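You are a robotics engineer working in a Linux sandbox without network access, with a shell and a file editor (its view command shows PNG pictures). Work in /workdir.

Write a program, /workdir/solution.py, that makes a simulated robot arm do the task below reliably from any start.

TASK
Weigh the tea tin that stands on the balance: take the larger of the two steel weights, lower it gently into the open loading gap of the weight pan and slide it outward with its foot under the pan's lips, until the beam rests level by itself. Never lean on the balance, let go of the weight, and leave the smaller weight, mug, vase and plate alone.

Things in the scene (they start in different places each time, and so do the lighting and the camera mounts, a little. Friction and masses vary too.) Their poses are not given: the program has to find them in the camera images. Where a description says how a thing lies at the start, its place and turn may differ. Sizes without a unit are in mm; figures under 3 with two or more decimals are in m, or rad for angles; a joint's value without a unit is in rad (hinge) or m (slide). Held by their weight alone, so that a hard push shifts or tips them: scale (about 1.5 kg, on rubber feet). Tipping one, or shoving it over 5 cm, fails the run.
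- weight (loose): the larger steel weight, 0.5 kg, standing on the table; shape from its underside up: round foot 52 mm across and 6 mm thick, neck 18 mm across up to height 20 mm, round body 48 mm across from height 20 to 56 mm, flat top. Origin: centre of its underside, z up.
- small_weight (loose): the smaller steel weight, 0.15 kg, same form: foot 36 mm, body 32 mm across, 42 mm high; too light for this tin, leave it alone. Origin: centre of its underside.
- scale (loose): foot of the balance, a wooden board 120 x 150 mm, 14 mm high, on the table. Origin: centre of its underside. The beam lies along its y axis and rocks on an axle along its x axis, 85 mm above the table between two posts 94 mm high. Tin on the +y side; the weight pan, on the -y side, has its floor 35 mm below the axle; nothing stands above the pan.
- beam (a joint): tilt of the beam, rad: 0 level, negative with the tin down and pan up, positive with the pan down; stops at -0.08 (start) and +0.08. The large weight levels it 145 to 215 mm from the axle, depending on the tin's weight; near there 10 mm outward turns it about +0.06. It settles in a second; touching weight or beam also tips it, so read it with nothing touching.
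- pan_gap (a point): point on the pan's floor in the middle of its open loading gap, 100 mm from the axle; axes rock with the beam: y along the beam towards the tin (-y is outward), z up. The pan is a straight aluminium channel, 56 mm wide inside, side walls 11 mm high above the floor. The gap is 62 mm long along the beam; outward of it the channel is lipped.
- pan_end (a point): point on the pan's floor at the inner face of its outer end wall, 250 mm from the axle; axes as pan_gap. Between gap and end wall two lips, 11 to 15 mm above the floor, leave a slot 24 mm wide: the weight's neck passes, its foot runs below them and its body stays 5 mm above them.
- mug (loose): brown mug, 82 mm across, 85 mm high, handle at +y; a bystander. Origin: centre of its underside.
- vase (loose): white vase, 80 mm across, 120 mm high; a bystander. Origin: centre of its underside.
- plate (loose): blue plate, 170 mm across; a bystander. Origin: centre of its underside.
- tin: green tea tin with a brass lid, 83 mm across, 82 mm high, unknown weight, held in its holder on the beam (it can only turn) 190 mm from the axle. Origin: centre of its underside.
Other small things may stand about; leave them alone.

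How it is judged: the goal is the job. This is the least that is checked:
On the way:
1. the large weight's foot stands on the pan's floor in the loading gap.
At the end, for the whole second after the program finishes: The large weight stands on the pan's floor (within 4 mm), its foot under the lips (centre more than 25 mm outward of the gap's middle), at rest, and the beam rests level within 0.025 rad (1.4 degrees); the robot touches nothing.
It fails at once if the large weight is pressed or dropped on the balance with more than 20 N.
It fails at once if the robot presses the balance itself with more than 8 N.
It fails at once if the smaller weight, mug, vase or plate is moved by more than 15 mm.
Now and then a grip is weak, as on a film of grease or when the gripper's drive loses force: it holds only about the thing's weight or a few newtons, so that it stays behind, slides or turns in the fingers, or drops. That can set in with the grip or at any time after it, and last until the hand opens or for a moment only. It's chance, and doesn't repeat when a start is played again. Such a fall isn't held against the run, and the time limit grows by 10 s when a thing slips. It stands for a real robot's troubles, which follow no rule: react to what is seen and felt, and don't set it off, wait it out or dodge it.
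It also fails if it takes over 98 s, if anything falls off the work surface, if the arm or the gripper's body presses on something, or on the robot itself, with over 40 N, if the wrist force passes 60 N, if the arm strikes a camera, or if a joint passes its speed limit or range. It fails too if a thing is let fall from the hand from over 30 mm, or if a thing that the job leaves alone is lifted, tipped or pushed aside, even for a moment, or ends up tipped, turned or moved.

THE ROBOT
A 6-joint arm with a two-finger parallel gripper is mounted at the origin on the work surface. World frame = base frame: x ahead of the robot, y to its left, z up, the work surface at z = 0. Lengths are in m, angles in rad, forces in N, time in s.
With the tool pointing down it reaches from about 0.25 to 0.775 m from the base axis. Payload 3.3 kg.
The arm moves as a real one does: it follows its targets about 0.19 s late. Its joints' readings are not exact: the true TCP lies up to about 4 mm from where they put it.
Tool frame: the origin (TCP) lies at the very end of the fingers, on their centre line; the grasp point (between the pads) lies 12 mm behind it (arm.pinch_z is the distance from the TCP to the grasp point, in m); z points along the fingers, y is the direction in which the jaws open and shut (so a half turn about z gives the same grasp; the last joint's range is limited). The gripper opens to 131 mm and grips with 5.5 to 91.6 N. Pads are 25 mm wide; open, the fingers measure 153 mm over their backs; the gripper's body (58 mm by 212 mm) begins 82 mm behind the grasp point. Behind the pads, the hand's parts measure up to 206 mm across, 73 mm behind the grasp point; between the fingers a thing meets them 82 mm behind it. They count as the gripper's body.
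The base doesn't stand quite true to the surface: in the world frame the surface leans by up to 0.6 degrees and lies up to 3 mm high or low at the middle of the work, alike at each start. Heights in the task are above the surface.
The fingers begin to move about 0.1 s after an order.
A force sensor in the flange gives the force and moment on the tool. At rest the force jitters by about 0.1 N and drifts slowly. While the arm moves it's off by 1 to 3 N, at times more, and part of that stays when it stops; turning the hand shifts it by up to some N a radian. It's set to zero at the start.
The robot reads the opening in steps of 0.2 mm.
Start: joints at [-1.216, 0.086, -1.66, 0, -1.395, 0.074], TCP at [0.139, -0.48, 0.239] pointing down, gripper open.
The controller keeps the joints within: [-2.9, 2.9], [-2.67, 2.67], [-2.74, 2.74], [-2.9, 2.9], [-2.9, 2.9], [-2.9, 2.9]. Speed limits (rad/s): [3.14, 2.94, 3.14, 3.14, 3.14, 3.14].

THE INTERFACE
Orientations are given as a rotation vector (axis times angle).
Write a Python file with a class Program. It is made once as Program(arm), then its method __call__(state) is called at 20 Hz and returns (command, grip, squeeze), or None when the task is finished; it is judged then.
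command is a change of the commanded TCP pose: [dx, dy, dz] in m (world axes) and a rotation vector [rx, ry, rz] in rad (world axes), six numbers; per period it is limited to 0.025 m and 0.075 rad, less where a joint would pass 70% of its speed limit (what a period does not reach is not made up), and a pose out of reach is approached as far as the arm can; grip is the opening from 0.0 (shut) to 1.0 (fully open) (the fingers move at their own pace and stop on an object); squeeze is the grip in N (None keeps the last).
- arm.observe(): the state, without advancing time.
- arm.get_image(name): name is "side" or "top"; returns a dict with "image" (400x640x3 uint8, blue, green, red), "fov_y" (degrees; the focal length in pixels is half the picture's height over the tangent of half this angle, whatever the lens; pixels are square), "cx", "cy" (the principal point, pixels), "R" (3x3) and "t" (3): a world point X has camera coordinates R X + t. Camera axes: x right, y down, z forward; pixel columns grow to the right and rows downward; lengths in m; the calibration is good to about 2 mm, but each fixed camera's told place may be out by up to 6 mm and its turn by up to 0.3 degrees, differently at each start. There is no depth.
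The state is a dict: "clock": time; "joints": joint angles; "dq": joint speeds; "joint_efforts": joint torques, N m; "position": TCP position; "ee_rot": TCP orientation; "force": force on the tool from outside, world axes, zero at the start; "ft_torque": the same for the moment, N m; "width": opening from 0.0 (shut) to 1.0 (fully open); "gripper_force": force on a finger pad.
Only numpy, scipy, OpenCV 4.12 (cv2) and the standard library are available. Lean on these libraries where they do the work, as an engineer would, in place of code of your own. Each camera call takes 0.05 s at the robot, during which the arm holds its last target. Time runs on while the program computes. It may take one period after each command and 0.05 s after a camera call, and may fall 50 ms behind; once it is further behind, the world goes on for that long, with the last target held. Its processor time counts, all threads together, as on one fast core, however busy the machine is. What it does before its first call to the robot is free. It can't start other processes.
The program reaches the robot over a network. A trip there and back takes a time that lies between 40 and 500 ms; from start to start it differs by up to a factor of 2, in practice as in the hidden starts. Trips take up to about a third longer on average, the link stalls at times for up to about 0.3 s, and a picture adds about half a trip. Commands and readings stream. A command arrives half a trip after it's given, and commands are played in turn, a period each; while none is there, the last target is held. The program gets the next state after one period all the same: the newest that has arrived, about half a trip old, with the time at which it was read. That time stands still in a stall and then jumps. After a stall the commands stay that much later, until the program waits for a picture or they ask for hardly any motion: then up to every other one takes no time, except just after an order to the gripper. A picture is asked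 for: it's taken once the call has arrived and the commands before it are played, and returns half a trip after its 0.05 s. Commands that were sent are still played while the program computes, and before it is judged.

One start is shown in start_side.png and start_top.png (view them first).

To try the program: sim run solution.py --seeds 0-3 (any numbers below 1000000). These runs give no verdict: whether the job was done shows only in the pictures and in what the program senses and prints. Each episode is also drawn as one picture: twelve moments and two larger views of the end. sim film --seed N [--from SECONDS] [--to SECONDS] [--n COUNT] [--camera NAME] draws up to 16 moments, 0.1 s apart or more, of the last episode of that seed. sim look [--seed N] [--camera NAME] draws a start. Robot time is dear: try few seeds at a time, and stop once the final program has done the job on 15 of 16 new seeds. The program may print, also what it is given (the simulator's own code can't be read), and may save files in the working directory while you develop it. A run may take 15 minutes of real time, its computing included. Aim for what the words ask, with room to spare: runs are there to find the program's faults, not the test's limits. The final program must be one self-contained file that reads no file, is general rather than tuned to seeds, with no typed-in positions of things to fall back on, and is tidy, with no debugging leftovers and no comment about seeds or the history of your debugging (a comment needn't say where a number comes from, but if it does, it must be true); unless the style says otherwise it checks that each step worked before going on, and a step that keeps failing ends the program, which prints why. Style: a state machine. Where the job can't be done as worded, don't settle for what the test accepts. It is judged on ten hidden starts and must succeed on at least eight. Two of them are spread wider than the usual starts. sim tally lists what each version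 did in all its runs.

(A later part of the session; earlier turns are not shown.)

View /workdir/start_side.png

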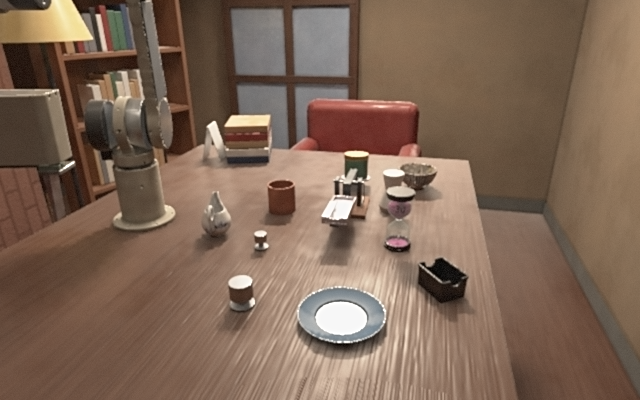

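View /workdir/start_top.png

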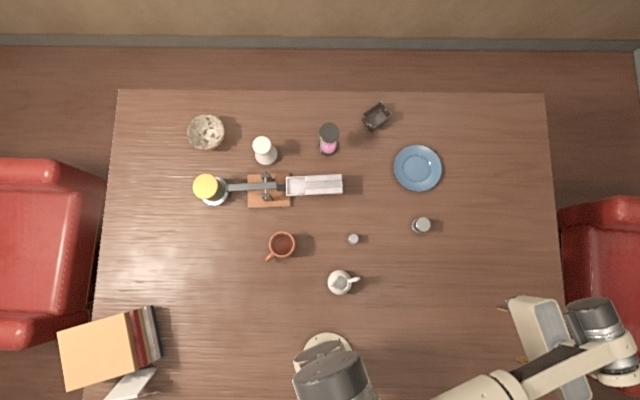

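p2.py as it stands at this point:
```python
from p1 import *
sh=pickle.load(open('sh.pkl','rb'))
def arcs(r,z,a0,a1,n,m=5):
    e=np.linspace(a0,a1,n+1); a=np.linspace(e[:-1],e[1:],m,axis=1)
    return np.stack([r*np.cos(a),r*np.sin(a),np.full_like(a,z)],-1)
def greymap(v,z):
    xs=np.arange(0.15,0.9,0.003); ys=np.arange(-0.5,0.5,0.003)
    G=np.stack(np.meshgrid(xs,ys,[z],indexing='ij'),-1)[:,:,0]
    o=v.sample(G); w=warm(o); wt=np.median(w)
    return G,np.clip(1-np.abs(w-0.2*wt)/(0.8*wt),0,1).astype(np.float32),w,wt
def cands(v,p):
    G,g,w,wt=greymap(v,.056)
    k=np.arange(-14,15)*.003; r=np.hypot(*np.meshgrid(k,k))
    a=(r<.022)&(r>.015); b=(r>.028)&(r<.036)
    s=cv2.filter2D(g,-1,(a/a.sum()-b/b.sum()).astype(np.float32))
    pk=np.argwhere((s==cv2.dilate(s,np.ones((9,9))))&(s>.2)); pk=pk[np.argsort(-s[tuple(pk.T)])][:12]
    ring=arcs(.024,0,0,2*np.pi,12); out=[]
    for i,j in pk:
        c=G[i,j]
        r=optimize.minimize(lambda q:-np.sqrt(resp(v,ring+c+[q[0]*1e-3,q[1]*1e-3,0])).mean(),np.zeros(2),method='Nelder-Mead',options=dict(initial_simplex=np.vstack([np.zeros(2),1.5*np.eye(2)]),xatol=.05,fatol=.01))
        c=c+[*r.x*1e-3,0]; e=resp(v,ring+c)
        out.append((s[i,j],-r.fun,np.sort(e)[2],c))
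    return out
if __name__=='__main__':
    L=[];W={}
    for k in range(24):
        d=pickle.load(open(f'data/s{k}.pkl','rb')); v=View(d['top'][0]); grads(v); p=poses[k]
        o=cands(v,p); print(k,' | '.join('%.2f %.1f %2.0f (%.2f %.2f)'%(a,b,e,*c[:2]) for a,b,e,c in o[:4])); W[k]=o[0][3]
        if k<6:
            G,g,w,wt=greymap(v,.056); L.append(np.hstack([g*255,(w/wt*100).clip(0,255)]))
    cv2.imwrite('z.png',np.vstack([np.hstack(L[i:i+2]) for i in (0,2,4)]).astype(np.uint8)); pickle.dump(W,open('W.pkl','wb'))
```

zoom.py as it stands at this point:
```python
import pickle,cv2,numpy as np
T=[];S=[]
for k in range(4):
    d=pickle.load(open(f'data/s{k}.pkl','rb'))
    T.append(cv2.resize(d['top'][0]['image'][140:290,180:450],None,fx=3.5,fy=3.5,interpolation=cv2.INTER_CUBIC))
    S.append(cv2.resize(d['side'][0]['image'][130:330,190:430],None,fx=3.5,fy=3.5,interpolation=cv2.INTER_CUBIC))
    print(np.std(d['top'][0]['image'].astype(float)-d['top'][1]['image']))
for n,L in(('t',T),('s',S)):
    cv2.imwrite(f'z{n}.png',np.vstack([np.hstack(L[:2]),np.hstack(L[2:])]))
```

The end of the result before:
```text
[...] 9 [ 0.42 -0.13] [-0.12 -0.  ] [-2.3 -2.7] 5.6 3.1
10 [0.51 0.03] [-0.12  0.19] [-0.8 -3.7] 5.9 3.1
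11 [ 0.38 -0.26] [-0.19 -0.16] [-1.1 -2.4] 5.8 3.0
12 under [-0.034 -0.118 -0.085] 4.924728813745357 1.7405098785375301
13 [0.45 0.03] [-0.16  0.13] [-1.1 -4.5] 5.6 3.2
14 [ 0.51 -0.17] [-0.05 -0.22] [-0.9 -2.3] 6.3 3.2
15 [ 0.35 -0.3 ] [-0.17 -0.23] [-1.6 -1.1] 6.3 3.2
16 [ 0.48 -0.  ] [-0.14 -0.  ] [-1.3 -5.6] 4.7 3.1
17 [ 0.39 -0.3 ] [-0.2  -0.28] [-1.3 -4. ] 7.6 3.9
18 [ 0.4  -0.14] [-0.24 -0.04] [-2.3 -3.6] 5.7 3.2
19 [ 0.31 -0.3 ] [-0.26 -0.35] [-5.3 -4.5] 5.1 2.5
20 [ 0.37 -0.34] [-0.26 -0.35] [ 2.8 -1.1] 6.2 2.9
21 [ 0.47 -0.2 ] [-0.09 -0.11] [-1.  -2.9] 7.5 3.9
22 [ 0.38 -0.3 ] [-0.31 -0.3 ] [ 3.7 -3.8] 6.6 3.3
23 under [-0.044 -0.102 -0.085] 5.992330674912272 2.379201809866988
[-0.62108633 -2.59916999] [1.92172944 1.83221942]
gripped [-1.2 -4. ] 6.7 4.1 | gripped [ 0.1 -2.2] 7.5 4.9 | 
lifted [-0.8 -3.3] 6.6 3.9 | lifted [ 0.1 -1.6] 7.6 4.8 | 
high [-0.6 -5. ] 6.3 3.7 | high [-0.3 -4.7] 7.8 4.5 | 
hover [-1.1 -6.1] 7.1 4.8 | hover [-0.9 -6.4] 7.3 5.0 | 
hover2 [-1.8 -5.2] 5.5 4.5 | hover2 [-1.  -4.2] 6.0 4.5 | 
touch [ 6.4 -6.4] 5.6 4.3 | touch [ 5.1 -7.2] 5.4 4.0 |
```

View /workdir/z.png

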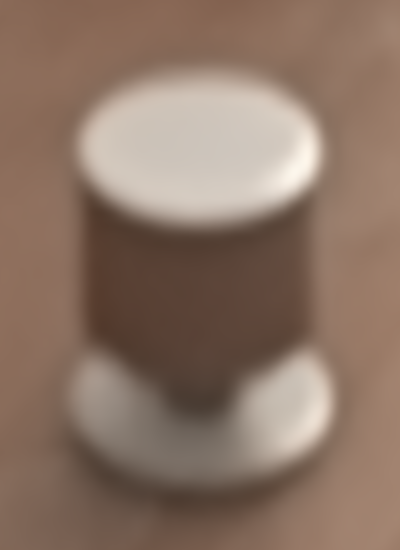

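```bash
cd /workdir; cat > solution.py <<'E'
"""Weigh the tea tin: put the large weight into the pan and slide it until the beam rests level.

The top camera finds the balance, the weight and whatever is in the way. The side camera, aligned
to the top one on the pan, lines the held weight up with the loading gap and reads the beam's tilt.
Once the weight stands in the gap the hand lets go and pushes it along with one finger, so that
the balance carries nothing but the weight. The tilt is read with both fingers clear.

Units are m, rad, N and s. "Seen" positions are in the top camera's idea of the world; adding
Program.bias turns them into the arm's.
"""
import itertools
from collections import Counter, deque, namedtuple

import cv2
import numpy as np
from scipy import ndimage, optimize
from scipy.spatial.transform import Rotation

# The balance. Beam frame: origin on the axle, y towards the tin, z up.
AXLE_HEIGHT = 0.085
TILT_AT_STOP = -0.08
TILT_PER_METRE = 6.0
PAN_FLOOR, PAN_WALL_TOP, PAN_LIP_TOP, PAN_BOTTOM, BAR_BOTTOM = -0.035, -0.024, -0.020, -0.039, -0.046
PAN_HALF_WIDTH, BAR_HALF_WIDTH = 0.033, 0.012
PAN_INNER_END, PAN_OUTER_END = 0.065, 0.255          # from the axle, like all "reach" values
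GAP_REACH = 0.1015                                   # the slot leaves more room outward than inward
FIRST_REACH, MIN_REACH, MAX_REACH = 0.150, 0.135, 0.222

# The weights.
BODY_RADIUS, FOOT_RADIUS, WEIGHT_HEIGHT, WEIGHT_LOAD = 0.024, 0.026, 0.056, 4.9
SMALL_RADIUS, SMALL_HEIGHT = 0.016, 0.042

# Heights of the bystanders; anything not recognised is taken to be tall.
PLATE_HEIGHT, MUG_HEIGHT, TALL = 0.025, 0.085, 0.14

# The hand.
MAX_OPENING = 0.131
WRIST_LENGTH = 0.36
TIP_HEIGHT = 0.028                                   # fingertips above the weight's underside
CAGE_PLAY = 0.007                                    # room between each finger and the free weight
SQUEEZE = 35.0
TRAVEL_HEIGHT = 0.18

PERIOD = 0.05
TIME_LIMIT = 98.0
LEVEL_AIM, LEVEL_ACCEPT = 0.008, 0.014
UP = np.array([0.0, 0.0, 1.0])


class Failure(Exception):
    """The job cannot be carried on; the message says why."""


# ---------------------------------------------------------------------------------- geometry

def grid(*axes):
    """All combinations of the given coordinates, along the last axis of the result."""
    return np.stack(np.meshgrid(*axes, indexing="ij"), axis=-1)


def box_points(low, high, spacing=0.006):
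    """Points that fill a box, its faces included."""
    axes = [np.linspace(a, b, int((b - a) / spacing) + 2) for a, b in zip(low, high)]
    return grid(*axes).reshape(-1, 3)


def box_corners(low, high):
    return grid(*zip(low, high)).reshape(-1, 3)


def heading(angle):
    return np.array([np.cos(angle), np.sin(angle), 0.0])


def line(start, end):
    return np.linspace(start, end, 5)


def arcs(radius, height, first, last, count):
    """A level arc about the z axis, cut into short strokes."""
    ends = np.linspace(first, last, count + 1)
    angle = np.linspace(ends[:-1], ends[1:], 5, axis=1)
    return np.stack([radius * np.cos(angle), radius * np.sin(angle), np.full_like(angle, height)], -1)


def hand_rotation(yaw, lean=0.0):
    """Hand pointing down, its x axis at `yaw`, its wrist leaning towards that side by `lean`."""
    return Rotation.from_euler("ZYX", [yaw, lean, np.pi])


class Balance:
    """Where the balance stands, and the conversions between the beam's frame and the world."""

    def __init__(self, x, y, yaw):
        self.axle = np.array([x, y, AXLE_HEIGHT])
        self.yaw = yaw

    def rotation(self, tilt=TILT_AT_STOP):
        return Rotation.from_euler("ZX", [self.yaw, tilt])

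    def to_world(self, points, tilt=TILT_AT_STOP):
        return np.asarray(points) @ self.rotation(tilt).as_matrix().T + self.axle

    def to_beam(self, points, tilt=TILT_AT_STOP):
        return (points - self.axle) @ self.rotation(tilt).as_matrix()

    def distance_from_pan(self, points):
        """Level distance to the pan's outline; zero under or over it."""
        local = self.to_beam(points, 0.0)
        across = np.abs(local[..., 0]) - PAN_HALF_WIDTH
        along = np.maximum(-local[..., 1] - PAN_OUTER_END, local[..., 1] + PAN_INNER_END)
        return np.hypot(np.maximum(across, 0), np.maximum(along, 0))

    def solid(self):
        """Points that fill the balance."""
        beam = [box_points(*PAN_BOX), box_points(*BAR_BOX),
                box_points((-0.012, -0.036, -0.04), (0.012, 0.14, 0.02), 0.01),
                box_points((-0.05, 0.14, -0.04), (0.05, 0.24, 0.06), 0.015)]
        foot = [box_points((-0.06, -0.075, -0.075), (0.06, 0.075, -0.071), 0.01),
                box_points((-0.046, -0.012, -0.071), (0.046, 0.012, 0.01), 0.01)]
        return np.vstack([self.to_world(np.vstack(beam)), self.to_world(np.vstack(foot), 0.0)])


PAN_BOX = (-PAN_HALF_WIDTH, -PAN_OUTER_END, PAN_BOTTOM), (PAN_HALF_WIDTH, -PAN_INNER_END, PAN_LIP_TOP)
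BAR_BOX = (-BAR_HALF_WIDTH, -PAN_OUTER_END, BAR_BOTTOM), (BAR_HALF_WIDTH, -0.036, PAN_BOTTOM)


def pan_outline():
    """The pan's edges as strokes: its rim seen from above, and the lower edges of its end."""
    rim, end = [], []
    for side in (-1, 1):
        x = side * PAN_HALF_WIDTH
        rim.append(line((x, -0.070, PAN_WALL_TOP), (x, -0.125, PAN_WALL_TOP)))
        rim += [line((x, -reach, PAN_LIP_TOP), (x, -reach - 0.034, PAN_LIP_TOP))
                for reach in (0.136, 0.176, 0.216)]
        rim.append(line((side * 0.003, -PAN_INNER_END, PAN_WALL_TOP), (side * 0.029, -PAN_INNER_END, PAN_WALL_TOP)))
        rim.append(line((side * 0.014, -PAN_OUTER_END, PAN_LIP_TOP), (side * 0.030, -PAN_OUTER_END, PAN_LIP_TOP)))
        end.append(line((side * 0.014, -PAN_OUTER_END, PAN_BOTTOM), (side * 0.030, -PAN_OUTER_END, PAN_BOTTOM)))
    end += [line((-0.009, -PAN_OUTER_END, z), (0.009, -PAN_OUTER_END, z))
            for z in (PAN_WALL_TOP, PAN_BOTTOM, BAR_BOTTOM)]
    return np.array(rim), np.array(end)


PAN_RIM, PAN_END = pan_outline()


def weight_outline(towards_eye):
    """The standing weight's edges, about its underside's centre, as seen obliquely."""
    front, quarter = np.arctan2(towards_eye[1], towards_eye[0]), np.pi / 2
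    strokes = [arcs(FOOT_RADIUS, 0.004, front - 1.25 * quarter, front + 1.25 * quarter, 10),
               arcs(BODY_RADIUS, WEIGHT_HEIGHT - 0.001, front - np.pi, front + np.pi, 12)]
    for side in (-quarter, quarter):
        flank = BODY_RADIUS * heading(front + side)
        strokes.append([line(flank + z * UP, flank + (z + 0.012) * UP) for z in (0.024, 0.039)])
    return np.concatenate(strokes)


def hand_boxes(opening):
    """(low, high) corners, in the tool frame, of the two fingers, the gripper's body and the wrist."""
    inner, outer = opening / 2, opening / 2 + 0.011
    return [((-0.0125, inner, -0.085), (0.0125, outer, 0.0)),
            ((-0.0125, -outer, -0.085), (0.0125, -inner, 0.0)),
            ((-0.029, -0.106, -0.21), (0.029, 0.106, -0.085)),
            ((-0.06, -0.11, -0.43), (0.06, 0.11, -0.29))]


# ---------------------------------------------------------------------------------- perception

class View:
    """One picture with its calibration."""

    def __init__(self, shot, shift=(0.0, 0.0)):
        self.image = shot["image"].astype(np.float32)
        self.R, self.t = np.asarray(shot["R"]), np.asarray(shot["t"])
        self.eye = -self.R.T @ self.t
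        self.focal = len(self.image) / 2 / np.tan(np.radians(shot["fov_y"]) / 2)
        self.centre = np.array([shot["cx"], shot["cy"]]) + shift
        smooth = cv2.GaussianBlur(self.image, (0, 0), 0.6)
        self.gradients = [cv2.Sobel(smooth, -1, dx, 1 - dx, ksize=1, scale=0.5) for dx in (1, 0)]

    def project(self, points):
        camera = points @ self.R.T + self.t
        return camera[..., :2] / camera[..., 2:] * self.focal + self.centre

    @staticmethod
    def lookup(layer, pixels, interpolation=cv2.INTER_LINEAR):
        flat = pixels.reshape(len(pixels), -1, 2).astype(np.float32)
        values = cv2.remap(layer, flat, None, interpolation, borderMode=cv2.BORDER_REPLICATE)
        return values.reshape(pixels.shape[:-1] + layer.shape[2:])

    def edges(self, strokes, shift=0.0):
        """Strength of the colour step across each stroke; compressed, so that no stroke rules."""
        pixels = self.project(strokes) + shift
        tangent = np.gradient(pixels, axis=-2)
        tangent /= np.linalg.norm(tangent, axis=-1, keepdims=True)
        gx, gy = (self.lookup(layer, pixels, cv2.INTER_CUBIC) for layer in self.gradients)
        step = (gx * tangent[..., 1:] - gy * tangent[..., :1]).mean(axis=-2)
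        return np.sqrt(np.linalg.norm(step, axis=-1))

    def uncovered(self, strokes, solids):
        """Which strokes lie clear of the pictures of some convex solids, given by their corners."""
        cover = np.zeros(self.image.shape[:2], np.uint8)
        for corners in solids:
            hull = cv2.convexHull(np.round(self.project(corners)).astype(np.int32))
            cv2.fillConvexPoly(cover, hull, 1)
        cover = cv2.dilate(cover, np.ones((3, 3), np.uint8))
        return self.lookup(cover, self.project(strokes), cv2.INTER_NEAREST).max(axis=-1) == 0


def best_fit(score, *axes):
    """Maximise `score`, which rates rows of parameters: first on a grid, then between its nodes."""
    nodes = grid(*axes).reshape(-1, len(axes))
    start = nodes[np.argmax(score(nodes))]
    steps = np.array([axis[1] - axis[0] for axis in axes])
    simplex = np.vstack([np.zeros(len(axes)), 0.6 * np.eye(len(axes))])
    result = optimize.minimize(lambda u: -score((start + u * steps)[None])[0], simplex[0], method="Nelder-Mead",
                               options=dict(initial_simplex=simplex, xatol=0.03, fatol=0.02))
    return start + result.x * steps, -result.fun


def span(half, step):
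    return np.arange(-half, half + step / 2, step)


class TableMap:
    """The top picture's warmth of colour, relative to the wood's, laid out over the work area."""

    CELL = 0.004

    def __init__(self, top):
        self.top = top
        self.cells = grid(np.arange(0.16, 0.90, self.CELL), np.arange(-0.56, 0.56, self.CELL), [0.0])[:, :, 0]
        blue, red = top.image[..., 0], top.image[..., 2]
        self.warmth = (red - blue) / (red + blue + 10)
        self.warmth /= np.median(self.at_height(self.warmth, 0.0))
        self.grey = np.clip(1 - np.abs(self.warmth - 0.2) / 0.8, 0, 1)

    def at_height(self, layer, height):
        return self.top.lookup(layer.astype(np.float32), self.top.project(self.cells + height * UP))

    def offsets(self, half):
        return grid(span(half, self.CELL), span(half, self.CELL))


def balanced_kernel(inside, around):
    return (inside / inside.sum() - around / around.sum()).astype(np.float32)


def find_balance(table):
    """Look for the grey pan with the beam at one end, then fit the pan's rim."""
    grey = table.at_height(table.grey, 0.075)
    middle = (PAN_INNER_END + PAN_OUTER_END) / 2
    half_length = PAN_OUTER_END - middle
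    offsets = table.offsets(0.12)
    matches = []
    for yaw in np.radians(np.arange(0, 180, 4)):
        across, along = np.abs(offsets @ heading(yaw)[:2]), np.abs(offsets @ heading(yaw + np.pi / 2)[:2])
        pan = (across < PAN_HALF_WIDTH) & (along < half_length)
        border = (across < PAN_HALF_WIDTH + 0.014) & (along < half_length + 0.014) & ~pan
        match = cv2.filter2D(grey, -1, balanced_kernel(pan, border))
        matches.append((match.max(), yaw, match.argmax()))
    quality, yaw, cell = max(matches)
    if quality < 0.45:
        raise Failure("the balance's pan is not to be seen")
    centre = table.cells.reshape(-1, 3)[cell]

    def placed(change, turn):
        axle = centre + middle * heading(turn + change[2] + np.pi / 2)
        return Balance(axle[0] + change[0], axle[1] + change[1], turn + change[2])

    def beam_greyness(turn):
        beam = placed(np.zeros(3), turn).to_world(np.linspace((0, -0.03, 0.015), (0, 0.12, 0.015), 20))
        return table.top.lookup(table.grey, table.top.project(beam)).mean()

    yaw = max((yaw, yaw - np.pi), key=beam_greyness)
    change, _ = best_fit(
        lambda rows: table.top.edges(np.array([placed(row, yaw).to_world(PAN_RIM) for row in rows])).mean(-1),
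        span(0.006, 0.002), span(0.006, 0.002), span(0.045, 0.015))
    return placed(change, yaw)


def align_side(side, balance):
    """The pixel shift that makes the side camera agree with the top one about the raised pan."""
    strokes = balance.to_world(np.concatenate([PAN_RIM, PAN_END]))
    shift, _ = best_fit(lambda rows: side.edges(strokes, rows[:, None, None]).mean(-1), span(9, 0.75), span(9, 0.75))
    return shift


def read_tilt(side, balance):
    """The beam's tilt, from the outer part of the pan."""
    strokes = np.concatenate([PAN_RIM[PAN_RIM[:, 0, 1] < -0.17], PAN_END])
    tilt, _ = best_fit(lambda rows: side.edges(np.array([balance.to_world(strokes, row[0]) for row in rows])).mean(-1),
                       span(0.092, 0.004))
    return tilt[0]


def find_disc(table, radius, height):
    """Foot point of the most complete grey disc of this size and height, or None."""
    distance = np.linalg.norm(table.offsets(0.04), axis=-1)
    kernel = balanced_kernel((distance > radius - 0.009) & (distance < radius - 0.002),
                             (distance > radius + 0.004) & (distance < radius + 0.012))
    match = cv2.filter2D(table.at_height(table.grey, height), -1, kernel)
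    peaks = (match == ndimage.maximum_filter(match, 7)) & (match > 0.3)
    ring = arcs(radius, height - 0.001, 0, 2 * np.pi, 12)
    found = []
    for start in table.cells[peaks][np.argsort(-match[peaks])[:6]]:
        change, _ = best_fit(lambda rows: table.top.edges(ring + start + (rows @ np.eye(2, 3))[:, None, None]).mean(-1),
                             span(0.004, 0.002), span(0.004, 0.002))
        centre = start + np.append(change, 0.0)
        found.append((np.sort(table.top.edges(ring + centre))[1], centre))
    weakest_edge, centre = max(found, key=lambda item: item[0], default=(0.0, None))
    return centre if weakest_edge > 4.7 else None


def find_weight_under_pan(top, side, balance):
    """Foot point of a weight that the pan hides wholly or partly from above, or None."""
    pan = [balance.to_world(box_corners(*box)) for box in (PAN_BOX, BAR_BOX)]
    outlines = [(side, weight_outline(side.eye - balance.axle)),
                (top, arcs(BODY_RADIUS, WEIGHT_HEIGHT - 0.001, 0, 2 * np.pi, 12))]

    def places(rows):
        return balance.to_world(np.column_stack([rows, np.full(len(rows), -AXLE_HEIGHT)]), 0.0)

    def score(rows):
        total, count = 0.0, 0
        for view, outline in outlines:
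            strokes = outline + places(rows)[:, None, None]
            visible = view.uncovered(strokes, pan)
            total, count = total + (view.edges(strokes) * visible).sum(-1), count + visible.sum(-1)
        return total / (count + 3)

    place, quality = best_fit(score, span(0.066, 0.003), np.arange(-0.29, -0.10, 0.004))
    return places(place[None])[0] if quality > 3.4 else None


def weight_offset(side, expected, rotation, covers, heights):
    """How far across the beam and how far up the weight is seen from where it is expected."""
    outline = weight_outline(rotation.inv().apply(side.eye - expected)) @ rotation.as_matrix().T + expected
    outline = outline[side.uncovered(outline, covers)]
    directions = rotation.apply([(1, 0, 0), (0, 0, 1)])
    return best_fit(lambda rows: side.edges(outline + (rows @ directions)[:, None, None]).mean(-1),
                    span(0.012, 0.0015), heights)


def find_bystanders(table, balance, weight):
    """Points that fill everything on the table but the balance and the large weight."""
    top = table.top
    wood = cv2.medianBlur(np.clip(table.warmth * 100, 0, 255).astype(np.uint8), 81) / 100
    blue, red = table.warmth < -0.2, table.warmth > 1.6
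    things = ((table.warmth < 0.6 * wood) | red).astype(np.uint8)

    def picture_of(points, margin):
        mask = np.zeros_like(things)
        columns, rows = np.round(top.project(points)).astype(int).T
        mask[rows.clip(0, len(mask) - 1), columns.clip(0, mask.shape[1] - 1)] = 1
        return ndimage.binary_dilation(mask, iterations=margin)

    def column(foot, radius, height):
        points = box_points((-radius, -radius, 0), (radius, radius, height), 0.004)
        return points[np.hypot(points[:, 0], points[:, 1]) <= radius] + foot

    things[picture_of(balance.solid(), 4) | picture_of(column(weight, FOOT_RADIUS, WEIGHT_HEIGHT), 2)] = 0
    points = []
    small = find_disc(table, SMALL_RADIUS, SMALL_HEIGHT)
    if small is not None:
        points.append(column(small, SMALL_RADIUS + 0.001, SMALL_HEIGHT))
        things[picture_of(points[0], 3)] = 0
    for colour, height in ((blue, PLATE_HEIGHT), (red, MUG_HEIGHT), (None, TALL)):
        mask = cv2.morphologyEx(things, cv2.MORPH_OPEN, np.ones((2, 2), np.uint8)) > 0
        if colour is not None:
            core = ndimage.binary_opening(colour & mask, iterations=2)
            zone = ndimage.binary_dilation(core, iterations=7)
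            mask &= zone
            things[zone] = 0
        footprint = table.at_height(mask, height / 2) > 0.5
        outline = footprint & ~ndimage.binary_erosion(footprint)
        points.append(table.cells[::2, ::2][footprint[::2, ::2]] + height * UP)
        points += [table.cells[outline] + z * UP for z in np.arange(height, 0, -0.015)]
    return np.vstack(points)


# ---------------------------------------------------------------------------------- planning

Grasp = namedtuple("Grasp", "tip rotation opening lean")
STANDOFF = 0.10


def clearance(obstacles, tip, rotation, opening):
    """The least distance from the hand to the obstacle points and to the table."""
    matrix = rotation.as_matrix()
    local = (obstacles - tip) @ matrix
    least = np.inf
    for low, high in hand_boxes(opening):
        outside = local - np.clip(local, low, high)
        lowest = tip[2] + np.minimum(matrix[2] * low, matrix[2] * high).sum()
        least = min(least, lowest + 0.005, np.sqrt(np.einsum("ij,ij->i", outside, outside).min(initial=1.0)))
    return least


def nearby(points, centre, radius):
    return points[np.linalg.norm((points - centre)[:, :2], axis=1) < radius]


def plan_grasp(weight, balance, obstacles):
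    """The roomiest grasp: from above with the jaws near the beam's line if possible, else leaning."""
    close, around = nearby(obstacles, weight, 0.14), nearby(obstacles, weight, 0.25)
    options = []
    for turn, opening in itertools.product(np.radians(span(90, 10)), (0.076, 0.068, 0.062)):
        grasp = Grasp(weight + TIP_HEIGHT * UP, hand_rotation(balance.yaw + turn), opening, 0.0)
        room = min(clearance(close, *grasp[:3]), opening / 2 - BODY_RADIUS)
        options.append((room - 0.003 * abs(turn), room, grasp))
    if max(room for _, room, _ in options) < 0.0065:
        outward = weight[:2] / np.linalg.norm(weight[:2])
        leans = ((20, 0.038), (40, 0.034), (55, 0.030), (55, 0.024), (65, 0.028), (65, 0.023), (75, 0.028), (75, 0.023))
        for yaw, (degrees, height) in itertools.product(np.radians(np.arange(-180, 180, 15)), leans):
            lean = np.radians(degrees)
            back = np.sin(lean) * heading(yaw) + np.cos(lean) * UP
            tip = weight + height * UP - 0.005 * back
            wrist_reach = np.linalg.norm((tip + (WRIST_LENGTH + STANDOFF) * back)[:2])
            if back[:2] @ outward < -0.5 or not 0.3 < wrist_reach < 0.74:
                continue
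            flip = round(yaw / np.pi)
            rotation = hand_rotation(yaw - flip * np.pi, -lean if flip % 2 else lean)
            grasp = Grasp(tip, rotation, 0.074, lean)
            room = min(clearance(around, *grasp[:3]), 0.013)
            if room > 0.002:
                stops = [tip + STANDOFF * back + z * UP for z in (0.0, 0.03, 0.06)] + [tip + STANDOFF / 2 * back]
                room = min(room, *(clearance(obstacles, stop, rotation, grasp.opening) for stop in stops))
            options.append((room - 0.003 - 0.002 * lean, room, grasp))
    _, room, grasp = max(options, key=lambda option: option[0])
    if room < 0.002:
        raise Failure("there is no room for the fingers around the weight")
    return grasp


def plan_pull(weight, grasp, balance, bystanders, obstacles):
    """The level move that brings the gripped weight out from under the pan."""
    wanted = 0.06 if grasp.lean else FOOT_RADIUS + 0.014
    obstacles = nearby(obstacles, weight, 0.35)
    options = []
    for angle in np.radians(np.arange(-180, 1, 15)):
        moves = np.arange(0.01, 0.16, 0.01)[:, None] * heading(balance.yaw + angle)
        free = balance.distance_from_pan(weight + moves) >= wanted
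        if free.any():
            moves = moves[:free.argmax() + 1]
            hand_room = min(clearance(obstacles, grasp.tip + move, grasp.rotation, 2 * BODY_RADIUS) for move in moves)
            weight_room = np.linalg.norm((bystanders[:, None] - weight - moves)[..., :2], axis=-1).min() - FOOT_RADIUS
            room = min(hand_room, weight_room / 2, 0.012)
            options.append((room - 0.03 * np.linalg.norm(moves[-1]), room, moves[-1]))
    _, room, move = max(options, key=lambda option: option[0])
    if room < 0.002:
        raise Failure("there is no room to pull the weight out from under the pan")
    return move


def plan_carry_height(start, end, obstacles):
    """The height of the weight's underside that takes it and the hand over all between two places."""
    way = np.linspace(start, end, 25)
    distance = np.linalg.norm((obstacles[:, None] - way)[..., :2], axis=-1).min(axis=1)
    under_weight = obstacles[distance < 0.046, 2].max(initial=0.0)
    under_hand = obstacles[distance < 0.125, 2].max(initial=0.0) - TIP_HEIGHT - 0.085
    return max(under_weight, under_hand) + 0.018


# ---------------------------------------------------------------------------------- the program

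class Program:
    """A state machine. Each state is a generator that yields commands and returns the next state."""

    MAX_VISITS = {"survey": 5, "aim": 7, "slide": 14, "cage": 3}

    def __init__(self, arm):
        self.arm = arm
        self.state = arm.observe()
        self.recent = deque(maxlen=5)
        self.position, self.rotation = self.state["position"].copy(), Rotation.from_rotvec(self.state["ee_rot"])
        self.park = self.position.copy(), self.rotation
        self.opening = MAX_OPENING
        self.visits = Counter()

        self.balance = self.side_shift = self.bias = None
        self.weight = self.bystanders = self.obstacles = self.grasp = None
        self.empty_force = None                      # the force reading before the weight is taken
        self.hold = np.zeros(3)                      # the weight's place in the hand, less the nominal one
        self.misses = 0
        self.tilt = TILT_AT_STOP
        self.reach = self.next_reach = GAP_REACH
        self.machine = self.run()

    def __call__(self, state):
        self.state = state
        self.recent.append(state)
        return next(self.machine, None)

    def run(self):
        step = self.survey
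        try:
            while step is not None:
                name = step.__name__
                self.visits[name] += 1
                if self.visits[name] > self.MAX_VISITS.get(name, np.inf):
                    raise Failure(f"the step '{name}' keeps failing")
                step = yield from step()
        except Failure as failure:
            self.say(f"giving up: {failure}")

    def say(self, text):
        print(f"{self.state['clock']:5.1f} s  {text}")

    # ---- senses

    def mean(self, key):
        return np.mean([state[key] for state in self.recent], axis=0)

    def width(self):
        return self.state["width"] * MAX_OPENING

    def holding(self):
        return abs(self.width() - 2 * BODY_RADIUS) < 0.006

    def side_view(self):
        return View(self.arm.get_image("side"), self.side_shift)

    # ---- motions

    def command(self, position=None, rotation=None):
        position = self.position if position is None else position
        rotation = self.rotation if rotation is None else rotation
        change = np.concatenate([position - self.position, (rotation * self.rotation.inv()).as_rotvec()])
        self.position, self.rotation = position, rotation
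        return change, self.opening / MAX_OPENING, SQUEEZE

    def wait(self, seconds, until=lambda: False):
        end = self.state["clock"] + seconds
        while self.state["clock"] < end and not until():
            yield self.command()
        return until()

    def glide(self, position, rotation=None, speed=0.4, stop=lambda: False):
        """Send a smooth straight move that peaks at `speed`. False if `stop` cut it short."""
        start, start_rotation = self.position, self.rotation
        turn = np.zeros(3) if rotation is None else (rotation * start_rotation.inv()).as_rotvec()
        distance = np.linalg.norm(position - start)
        duration = max(1.5 * distance / speed, 1.5 * np.linalg.norm(turn) / 1.2, np.sqrt(6 * distance / 1.2), 0.2)
        for phase in np.linspace(0, 1, int(duration / PERIOD) + 2)[1:]:
            if stop():
                return False
            share = phase * phase * (3 - 2 * phase)
            yield self.command(start + share * (position - start), Rotation.from_rotvec(share * turn) * start_rotation)
        return True

    def settle(self):
        """Wait until the arm stands at its target."""
        def arrived():
            return (np.linalg.norm(self.state["position"] - self.position) < 0.002
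                    and np.abs(self.state["dq"]).max() < 0.015)

        if not (yield from self.wait(2.5, arrived)):
            raise Failure("the arm does not reach its target")

    def move(self, position, rotation=None, speed=0.4):
        yield from self.glide(position, rotation, speed)
        yield from self.settle()

    def guarded_move(self, position, rotation=None, speed=0.05, limit=7.0):
        """A move that backs off, and returns False, if it meets more force than `limit`."""
        start, start_force = self.position, self.mean("force")

        def blocked():
            return np.linalg.norm(self.state["force"] - start_force) > limit

        def there():
            return np.linalg.norm(self.state["position"] - position) < 0.002

        if (yield from self.glide(position, rotation, speed, blocked)):
            yield from self.wait(1.5, lambda: blocked() or there())
            if not blocked():
                return True
        way_back = start - self.state["position"]
        yield from self.move(self.state["position"] + way_back * min(1.0, 0.004 / np.linalg.norm(way_back)))
        return False

    def set_opening(self, opening):
        self.opening = opening
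        if not (yield from self.wait(2.5, lambda: abs(self.width() - opening) < 0.002)):
            raise Failure("the fingers do not open")

    def pose_in_pan(self, reach, tilt=TILT_AT_STOP, lift=0.0):
        """The hand's pose, jaws along the beam, around a weight `lift` above the pan's floor."""
        tip = np.array([0.0, -reach, PAN_FLOOR + TIP_HEIGHT + lift]) - self.hold
        return self.balance.to_world(tip, tilt) + self.bias, self.balance.rotation(tilt) * hand_rotation(0.0)

    # ---- states

    def survey(self):
        """Find the balance, the weight and the bystanders, with the arm out of the picture."""
        if self.visits["survey"] > 1:
            yield from self.glide(self.position + max(0.0, TRAVEL_HEIGHT - self.position[2]) * UP)
            yield from self.move(*self.park, speed=0.5)
        top, shot = View(self.arm.get_image("top")), self.arm.get_image("side")
        table = TableMap(top)
        if self.balance is None:
            self.balance = find_balance(table)
            side = View(shot)
            self.side_shift = align_side(side, self.balance)
            # The cameras are equally good, so the truth is taken to lie halfway between them.
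            metres_per_pixel = np.linalg.norm(self.balance.axle - side.eye) / side.focal
            self.bias = 0.5 * self.side_shift[0] * metres_per_pixel * side.R[0] * (1, 1, 0)
        side = View(shot, self.side_shift)
        self.weight = find_disc(table, BODY_RADIUS, WEIGHT_HEIGHT)
        if self.weight is None:
            self.weight = find_weight_under_pan(top, side, self.balance)
        if self.weight is None:
            self.say("the large weight is not to be seen standing anywhere")
            return self.survey
        self.bystanders = find_bystanders(table, self.balance, self.weight)
        self.obstacles = np.vstack([self.bystanders, self.balance.solid()])
        self.say(f"balance at {self.balance.axle[:2].round(3)}, turned {self.balance.yaw:.2f}; "
                 f"weight at {self.weight[:2].round(3)}")
        return self.approach

    def approach(self):
        """Bring the open fingers around the weight."""
        self.grasp = grasp = plan_grasp(self.weight, self.balance, self.obstacles)
        tip = grasp.tip + self.bias
        standoff = tip - grasp.rotation.apply([0, 0, STANDOFF if grasp.lean else 0.045])
        self.opening = grasp.opening
        yield from self.glide(np.append(standoff[:2], TRAVEL_HEIGHT), grasp.rotation, speed=0.5)
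        yield from self.move(standoff, speed=0.25)
        yield from self.wait(0.2)
        if not (yield from self.guarded_move(tip, speed=0.05)):
            self.say("the fingers met something on their way to the weight")
            return self.retreat
        return self.grip

    def grip(self):
        """Close slowly; the opening at which the first finger touches shows the cameras' error."""
        yield from self.settle()
        yield from self.wait(0.3)
        self.empty_force, empty_moment = self.mean("force"), self.mean("ft_torque")
        pad_axis, jaw_axis = self.rotation.apply([(1, 0, 0), (0, 1, 0)])
        free_width, moment = self.width(), 0.0
        while abs(moment) < 0.12 and self.width() > 2 * BODY_RADIUS + 0.001:
            free_width = self.width()
            self.opening = max(self.opening - 0.001, 0.0)
            yield self.command()
            moment = (self.state["ft_torque"] - empty_moment) @ pad_axis
            if self.opening == 0.0:
                break
        off_centre = -np.sign(moment) * max(0.0, (free_width + self.width()) / 4 - BODY_RADIUS)
        self.opening = 0.0
        yield from self.wait(1.2, lambda: self.state["gripper_force"] > 0.8 * SQUEEZE)
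        if not self.holding():
            self.say("the fingers missed the weight")
            return self.retreat
        self.bias = self.bias + off_centre * jaw_axis
        self.weight = self.weight - off_centre * jaw_axis
        self.say(f"gripped; the weight stood {1000 * off_centre:+.1f} mm off centre")
        if self.grasp.lean or self.balance.distance_from_pan(self.weight) < FOOT_RADIUS + 0.01:
            return self.pull_out
        return self.lift

    def pull_out(self):
        """Draw the weight along the table until the pan is no longer over it."""
        move = plan_pull(self.weight, self.grasp, self.balance, self.bystanders, self.obstacles)
        self.say(f"pulling the weight {1000 * np.linalg.norm(move):.0f} mm out from under the pan")
        moved = yield from self.guarded_move(self.position + move, speed=0.06, limit=15.0)
        self.weight = self.weight + move
        return self.lift if moved and self.holding() and not self.grasp.lean else self.retreat

    def lift(self):
        """Raise the weight a little and feel whether it came along."""
        yield from self.move(self.position + 0.012 * UP, speed=0.06)
        yield from self.wait(0.25)
        load = (self.empty_force - self.mean("force"))[2]
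        if not self.holding() or load < 0.65 * WEIGHT_LOAD:
            self.say(f"the weight stayed behind (load {load:.1f} N)")
            return self.retreat
        return self.carry

    def carry(self):
        """Take the weight, as low as is safe, to a place beside the loading gap."""
        self.hold, self.misses = np.zeros(3), 0
        over_gap, rotation = self.pose_in_pan(GAP_REACH, lift=0.03)
        side = np.sign(self.balance.to_beam(self.weight)[0])
        beside = over_gap + side * 0.082 * heading(self.balance.yaw)
        height = TIP_HEIGHT + plan_carry_height(self.weight, beside - self.bias, self.obstacles)
        beside[2] = max(beside[2], height)
        legs = [(np.append(self.position[:2], max(height, self.position[2])), None),
                (np.append(beside[:2], height), rotation), (beside, None)]
        for position, turn in legs:
            if not (yield from self.glide(position, turn, 0.2, lambda: not self.holding())):
                break
        yield from self.settle()
        return self.aim

    def aim(self):
        """See where the weight really hangs, and bring it over the middle of the gap."""
        if not self.holding():
            self.say("the weight slipped out of the fingers")
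            return self.retreat
        side = self.side_view()
        tip = self.state["position"] - self.bias
        underside = tip + self.rotation.apply([0, 0, TIP_HEIGHT])
        near_finger = tip + self.rotation.apply(box_corners(*hand_boxes(2 * BODY_RADIUS)[0]))
        (across, up), quality = weight_offset(side, underside, self.balance.rotation(), [near_finger],
                                              np.arange(-0.03, 0.01, 0.0015))
        self.hold = np.array([across, 0.0, up])
        self.say(f"the weight hangs {1000 * across:+.1f} mm across, {1000 * up:+.1f} mm up (fit {quality:.1f})")
        over_gap, _ = self.pose_in_pan(GAP_REACH, lift=0.03)
        yield from self.glide(np.append(self.position[:2], max(self.position[2], over_gap[2])))
        yield from self.glide(np.append(over_gap[:2], self.position[2]), speed=0.15)
        yield from self.move(*self.pose_in_pan(GAP_REACH, lift=0.018), speed=0.08)
        return self.lower

    def lower(self):
        """Let the weight down until the pan takes its load, and check that this is the floor."""
        yield from self.wait(0.3)
        free_force = self.mean("force")
        floor, _ = self.pose_in_pan(GAP_REACH)
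        up = self.balance.rotation().apply(UP)
        while (self.state["force"] - free_force)[2] < 2.5:
            lift = (self.position - floor) @ up
            if lift < -0.01 or not self.holding():
                self.say("the weight did not meet the pan")
                return self.retreat
            yield self.command(self.position - up * PERIOD * (0.005 if lift > 0.003 else 0.003))
        lift = (self.state["position"] - floor) @ up
        yield self.command(floor + (lift - 0.0005) * up)
        self.say(f"touched {1000 * lift:.1f} mm above the floor, {(self.state['force'] - free_force).round(1)}")
        if lift > 0.0055:
            self.misses += 1
            over_gap, _ = self.pose_in_pan(GAP_REACH, lift=0.03)
            yield from self.move(over_gap, speed=0.06)
            return self.aim
        self.hold[2] -= lift
        return self.let_go

    def let_go(self):
        """Open the fingers a little, so that the weight stands free between them."""
        yield from self.set_opening(2 * (BODY_RADIUS + CAGE_PLAY))
        self.hold[2] = max(self.hold[2], -0.003)
        self.tilt, self.reach, self.next_reach = TILT_AT_STOP, GAP_REACH, FIRST_REACH
        yield from self.glide(*self.pose_in_pan(self.reach), speed=0.05)
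        return self.slide

    def slide(self):
        """Push the weight to its next place with one finger, then draw that finger back."""
        lift = max(self.tilt, 0.0) * self.reach      # room for a low pan to rise
        play = np.sign(self.next_reach - self.reach) * (self.width() / 2 - BODY_RADIUS)
        yield from self.glide(*self.pose_in_pan(self.reach + 0.6 * play, self.tilt, lift), speed=0.05)
        if not (yield from self.guarded_move(*self.pose_in_pan(self.next_reach + play, self.tilt, lift), speed=0.03)):
            raise Failure("the weight is jammed in the pan")
        yield from self.settle()
        self.reach = self.next_reach
        yield from self.move(*self.pose_in_pan(self.reach, self.tilt, lift), speed=0.05)
        return self.read

    def resting_tilt(self):
        """Watch the beam until it has stopped swinging."""
        yield from self.wait(0.6)
        last = read_tilt(self.side_view(), self.balance)
        for _ in range(8):
            yield from self.wait(0.2)
            tilt = read_tilt(self.side_view(), self.balance)
            if abs(tilt - last) < 0.003:
                return tilt
            last = tilt
        raise Failure("the beam does not come to rest")

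    def choose_next_reach(self):
        at_stop = abs(self.tilt) > 0.072
        step = -np.sign(self.tilt) * 0.018 if at_stop else -self.tilt / TILT_PER_METRE
        self.next_reach = np.clip(self.reach + step, MIN_REACH, MAX_REACH)
        if self.next_reach == self.reach:
            raise Failure("the beam does not level anywhere along the pan")

    def read(self):
        """Read the free beam and decide on the next push."""
        self.tilt = yield from self.resting_tilt()
        self.say(f"weight at {1000 * self.reach:.1f} mm: tilt {self.tilt:+.3f}")
        if abs(self.tilt) < LEVEL_AIM:
            return self.withdraw
        self.choose_next_reach()
        return self.slide

    def withdraw(self):
        """Take the hand away and read the beam once more."""
        yield from self.move(*self.pose_in_pan(self.reach, self.tilt, 0.09), speed=0.12)
        self.tilt = yield from self.resting_tilt()
        if abs(self.tilt) < LEVEL_ACCEPT:
            self.say(f"done: the beam rests at {self.tilt:+.3f} with the weight {1000 * self.reach:.0f} mm from the axle")
            return None
        self.choose_next_reach()
        return self.cage

    def cage(self):
        """Put the open fingers around the weight that stands in the pan."""
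        yield from self.move(*self.pose_in_pan(self.reach, self.tilt, 0.045), speed=0.15)
        if not (yield from self.guarded_move(*self.pose_in_pan(self.reach, self.tilt), speed=0.03, limit=4.0)):
            return self.retreat
        return self.slide

    def retreat(self):
        """Open the hand and back it out, to look at the scene afresh."""
        yield from self.set_opening(self.grasp.opening)
        yield from self.glide(self.position - self.rotation.apply([0, 0, STANDOFF]), speed=0.15)
        return self.survey
E
cat > off.py <<'E'
import pickle,time,sys
from solution import *
L=[]
for k in range(24):
    d=pickle.load(open(f'data/s{k}.pkl','rb')); t=time.process_time()
    top=View(d['top'][0]); tb=TableMap(top); b=find_balance(tb); sh=align_side(View(d['side'][0]),b); side=View(d['side'][0],sh)
    w=find_disc(tb,BODY_RADIUS,WEIGHT_HEIGHT); u=find_weight_under_pan(top,side,b)
    if w is None: w=u
    by=find_bystanders(tb,b,w); ob=np.vstack([by,b.solid()]); t1=time.process_time()
    try: g=plan_grasp(w,b,ob); gs='%.0f %.0f op%.0f room %.1f'%(np.degrees(g.rotation.as_euler('ZYX')[0]-b.yaw),np.degrees(g.lean),g.opening*1e3,1e3*clearance(ob,*g[:3]))
    except Failure as e: gs=str(e); g=None
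    if g and g.lean: gs+=str(plan_pull(w,g,b,by,ob).round(3))
    print(k,b.axle[:2].round(4),round(b.yaw,3),sh.round(1),'tilt %.4f'%read_tilt(side,b),b.to_beam(w,0)[:2].round(3),'under',None if u is None else b.to_beam(u,0)[:2].round(3),gs,len(by),'%.2f %.2f'%(t1-t,time.process_time()-t1))
    im=d['top'][0]['image'].copy()
    for p in by:
        q=top.project(p*[1,1,0]).round().astype(int)
        if p[2] in(TALL,MUG_HEIGHT,PLATE_HEIGHT,SMALL_HEIGHT): cv2.circle(im,tuple(q),0,{TALL:(0,0,255),MUG_HEIGHT:(0,255,255),PLATE_HEIGHT:(255,0,0),SMALL_HEIGHT:(0,255,0)}[p[2]])
    L.append(im[80:320,170:480])
cv2.imwrite('z.png',np.vstack([np.hstack(L[i:i+6]) for i in range(0,24,6)]))
E
OMP_NUM_THREADS=1 python3 off.py
```

View /workdir/z.png

```text
0 [0.5993 0.0676] -0.145 [-2.3 -0.8] tilt -0.0766 [-0.16  -0.213] under None 0 0 op76 room 33.0 6136 0.57 0.02
1 [0.4657 0.1827] 0.33 [1.  2.7] tilt -0.0775 [-0.145 -0.324] under None 0 0 op76 room 33.0 5375 0.55 0.02
2 [0.462  0.1647] -0.108 [-0.5  0. ] tilt -0.0778 [ 0.085 -0.163] under [ 0.069 -0.126] -0 0 op76 room 33.0 6053 0.59 0.04
3 [0.6351 0.1446] 0.142 [0.7 0.3] tilt -0.0791 [-0.164 -0.157] under [-0.032 -0.174] 0 0 op76 room 33.0 4409 0.55 0.01
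4 [0.5921 0.0988] -0.114 [ 1.  -0.1] tilt -0.0764 [-0.119 -0.064] under None -0 0 op76 room 29.4 5508 0.56 0.02
5 [0.5819 0.0851] -0.015 [ 0.3 -1.4] tilt -0.0787 [-0.141 -0.455] under None -0 0 op76 room 33.0 4947 0.57 0.02
6 [0.5692 0.1262] 0.04 [ 1.5 -1.5] tilt -0.0793 [-0.204 -0.37 ] under None 0 0 op76 room 33.0 6640 0.56 0.01
7 [0.4667 0.2408] -0.039 [-0.7 -0.8] tilt -0.0782 [ 0.03  -0.375] under [-0.002 -0.29 ] 0 0 op76 room 30.4 6405 0.56 0.02
8 [0.538  0.1577] 0.241 [-0.4  0.5] tilt -0.0740 [-0.308 -0.388] under [-0.033 -0.086] -0 0 op76 room 33.0 7171 0.59 0.02
9 [0.5028 0.0266] 0.237 [-3.8 -0.9] tilt -0.0793 [-0.123 -0.135] under None -0 0 op76 room 15.9 5756 0.57 0.03
10 [0.6432 0.0021] -0.082 [ 0.7 -4.1] tilt -0.0773 [-0.133  0.021] under None 0 0 op76 room 33.0 5335 0.59 0.02
11 [0.5937 0.06  ] -0.138 [ 2.7 -1.6] tilt -0.0775 [-0.171 -0.347] under None 0 0 op76 room 33.0 4767 0.57 0.02
12 [0.5008 0.2768] -0.071 [-2.6 -0.4] tilt -0.0784 [-0.006 -0.242] under [-0.006 -0.242] 79 55 op74 room 15.9[-0.026 -0.076  0.   ] 6347 0.52 0.42
13 [0.6185 0.054 ] -0.023 [-2.9 -2.1] tilt -0.0796 [-0.163 -0.032] under None -0 0 op76 room 33.0 4012 0.56 0.01
14 [0.517 0.202] 0.282 [-0.8  2.1] tilt -0.0781 [-0.109 -0.356] under None -0 0 op76 room 33.0 5142 0.56 0.01
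15 [0.5341 0.0878] -0.132 [0.5 0.3] tilt -0.0783 [-0.134 -0.409] under [-0.058 -0.149] 0 0 op76 room 33.0 5283 0.53 0.01
16 [0.6133 0.1563] 0.018 [ 1.3 -0.7] tilt -0.0783 [-0.139 -0.158] under None -0 0 op76 room 33.0 4085 0.56 0.02
17 [0.5886 0.1472] 0.035 [0.5 0.6] tilt -0.0764 [-0.214 -0.436] under None -0 0 op76 room 33.0 6639 0.55 0.01
18 [0.6588 0.0606] -0.115 [ 0.2 -2.4] tilt -0.0784 [-0.236 -0.229] under None 0 0 op76 room 17.7 4607 0.49 0.02
19 [0.584  0.2146] -0.12 [-1.6  0.2] tilt -0.0761 [-0.211 -0.54 ] under None 0 0 op76 room 33.0 4942 0.61 0.01
20 [0.6133 0.1733] 0.111 [-0.1  0.7] tilt -0.0746 [-0.297 -0.482] under [ 0.02  -0.105] -0 0 op76 room 33.0 5517 0.61 0.02
21 [0.5751 0.0733] -0.111 [-3.7  1.5] tilt -0.0764 [-0.076 -0.28 ] under [-0.076 -0.28 ] 0 0 op76 room 30.3 6422 0.56 0.02
22 [0.6572 0.1582] 0.175 [-1. -3.] tilt -0.0797 [-0.353 -0.4  ] under [-0.017 -0.077] 0 0 op76 room 33.0 3912 0.58 0.01
23 [0.5484 0.1971] -0.099 [-2.7 -0.7] tilt -0.0769 [ 0.015 -0.227] under [ 0.015 -0.227] 66 75 op74 room 13.6[ 0.073 -0.053  0.   ] 6717 0.58 0.39
```

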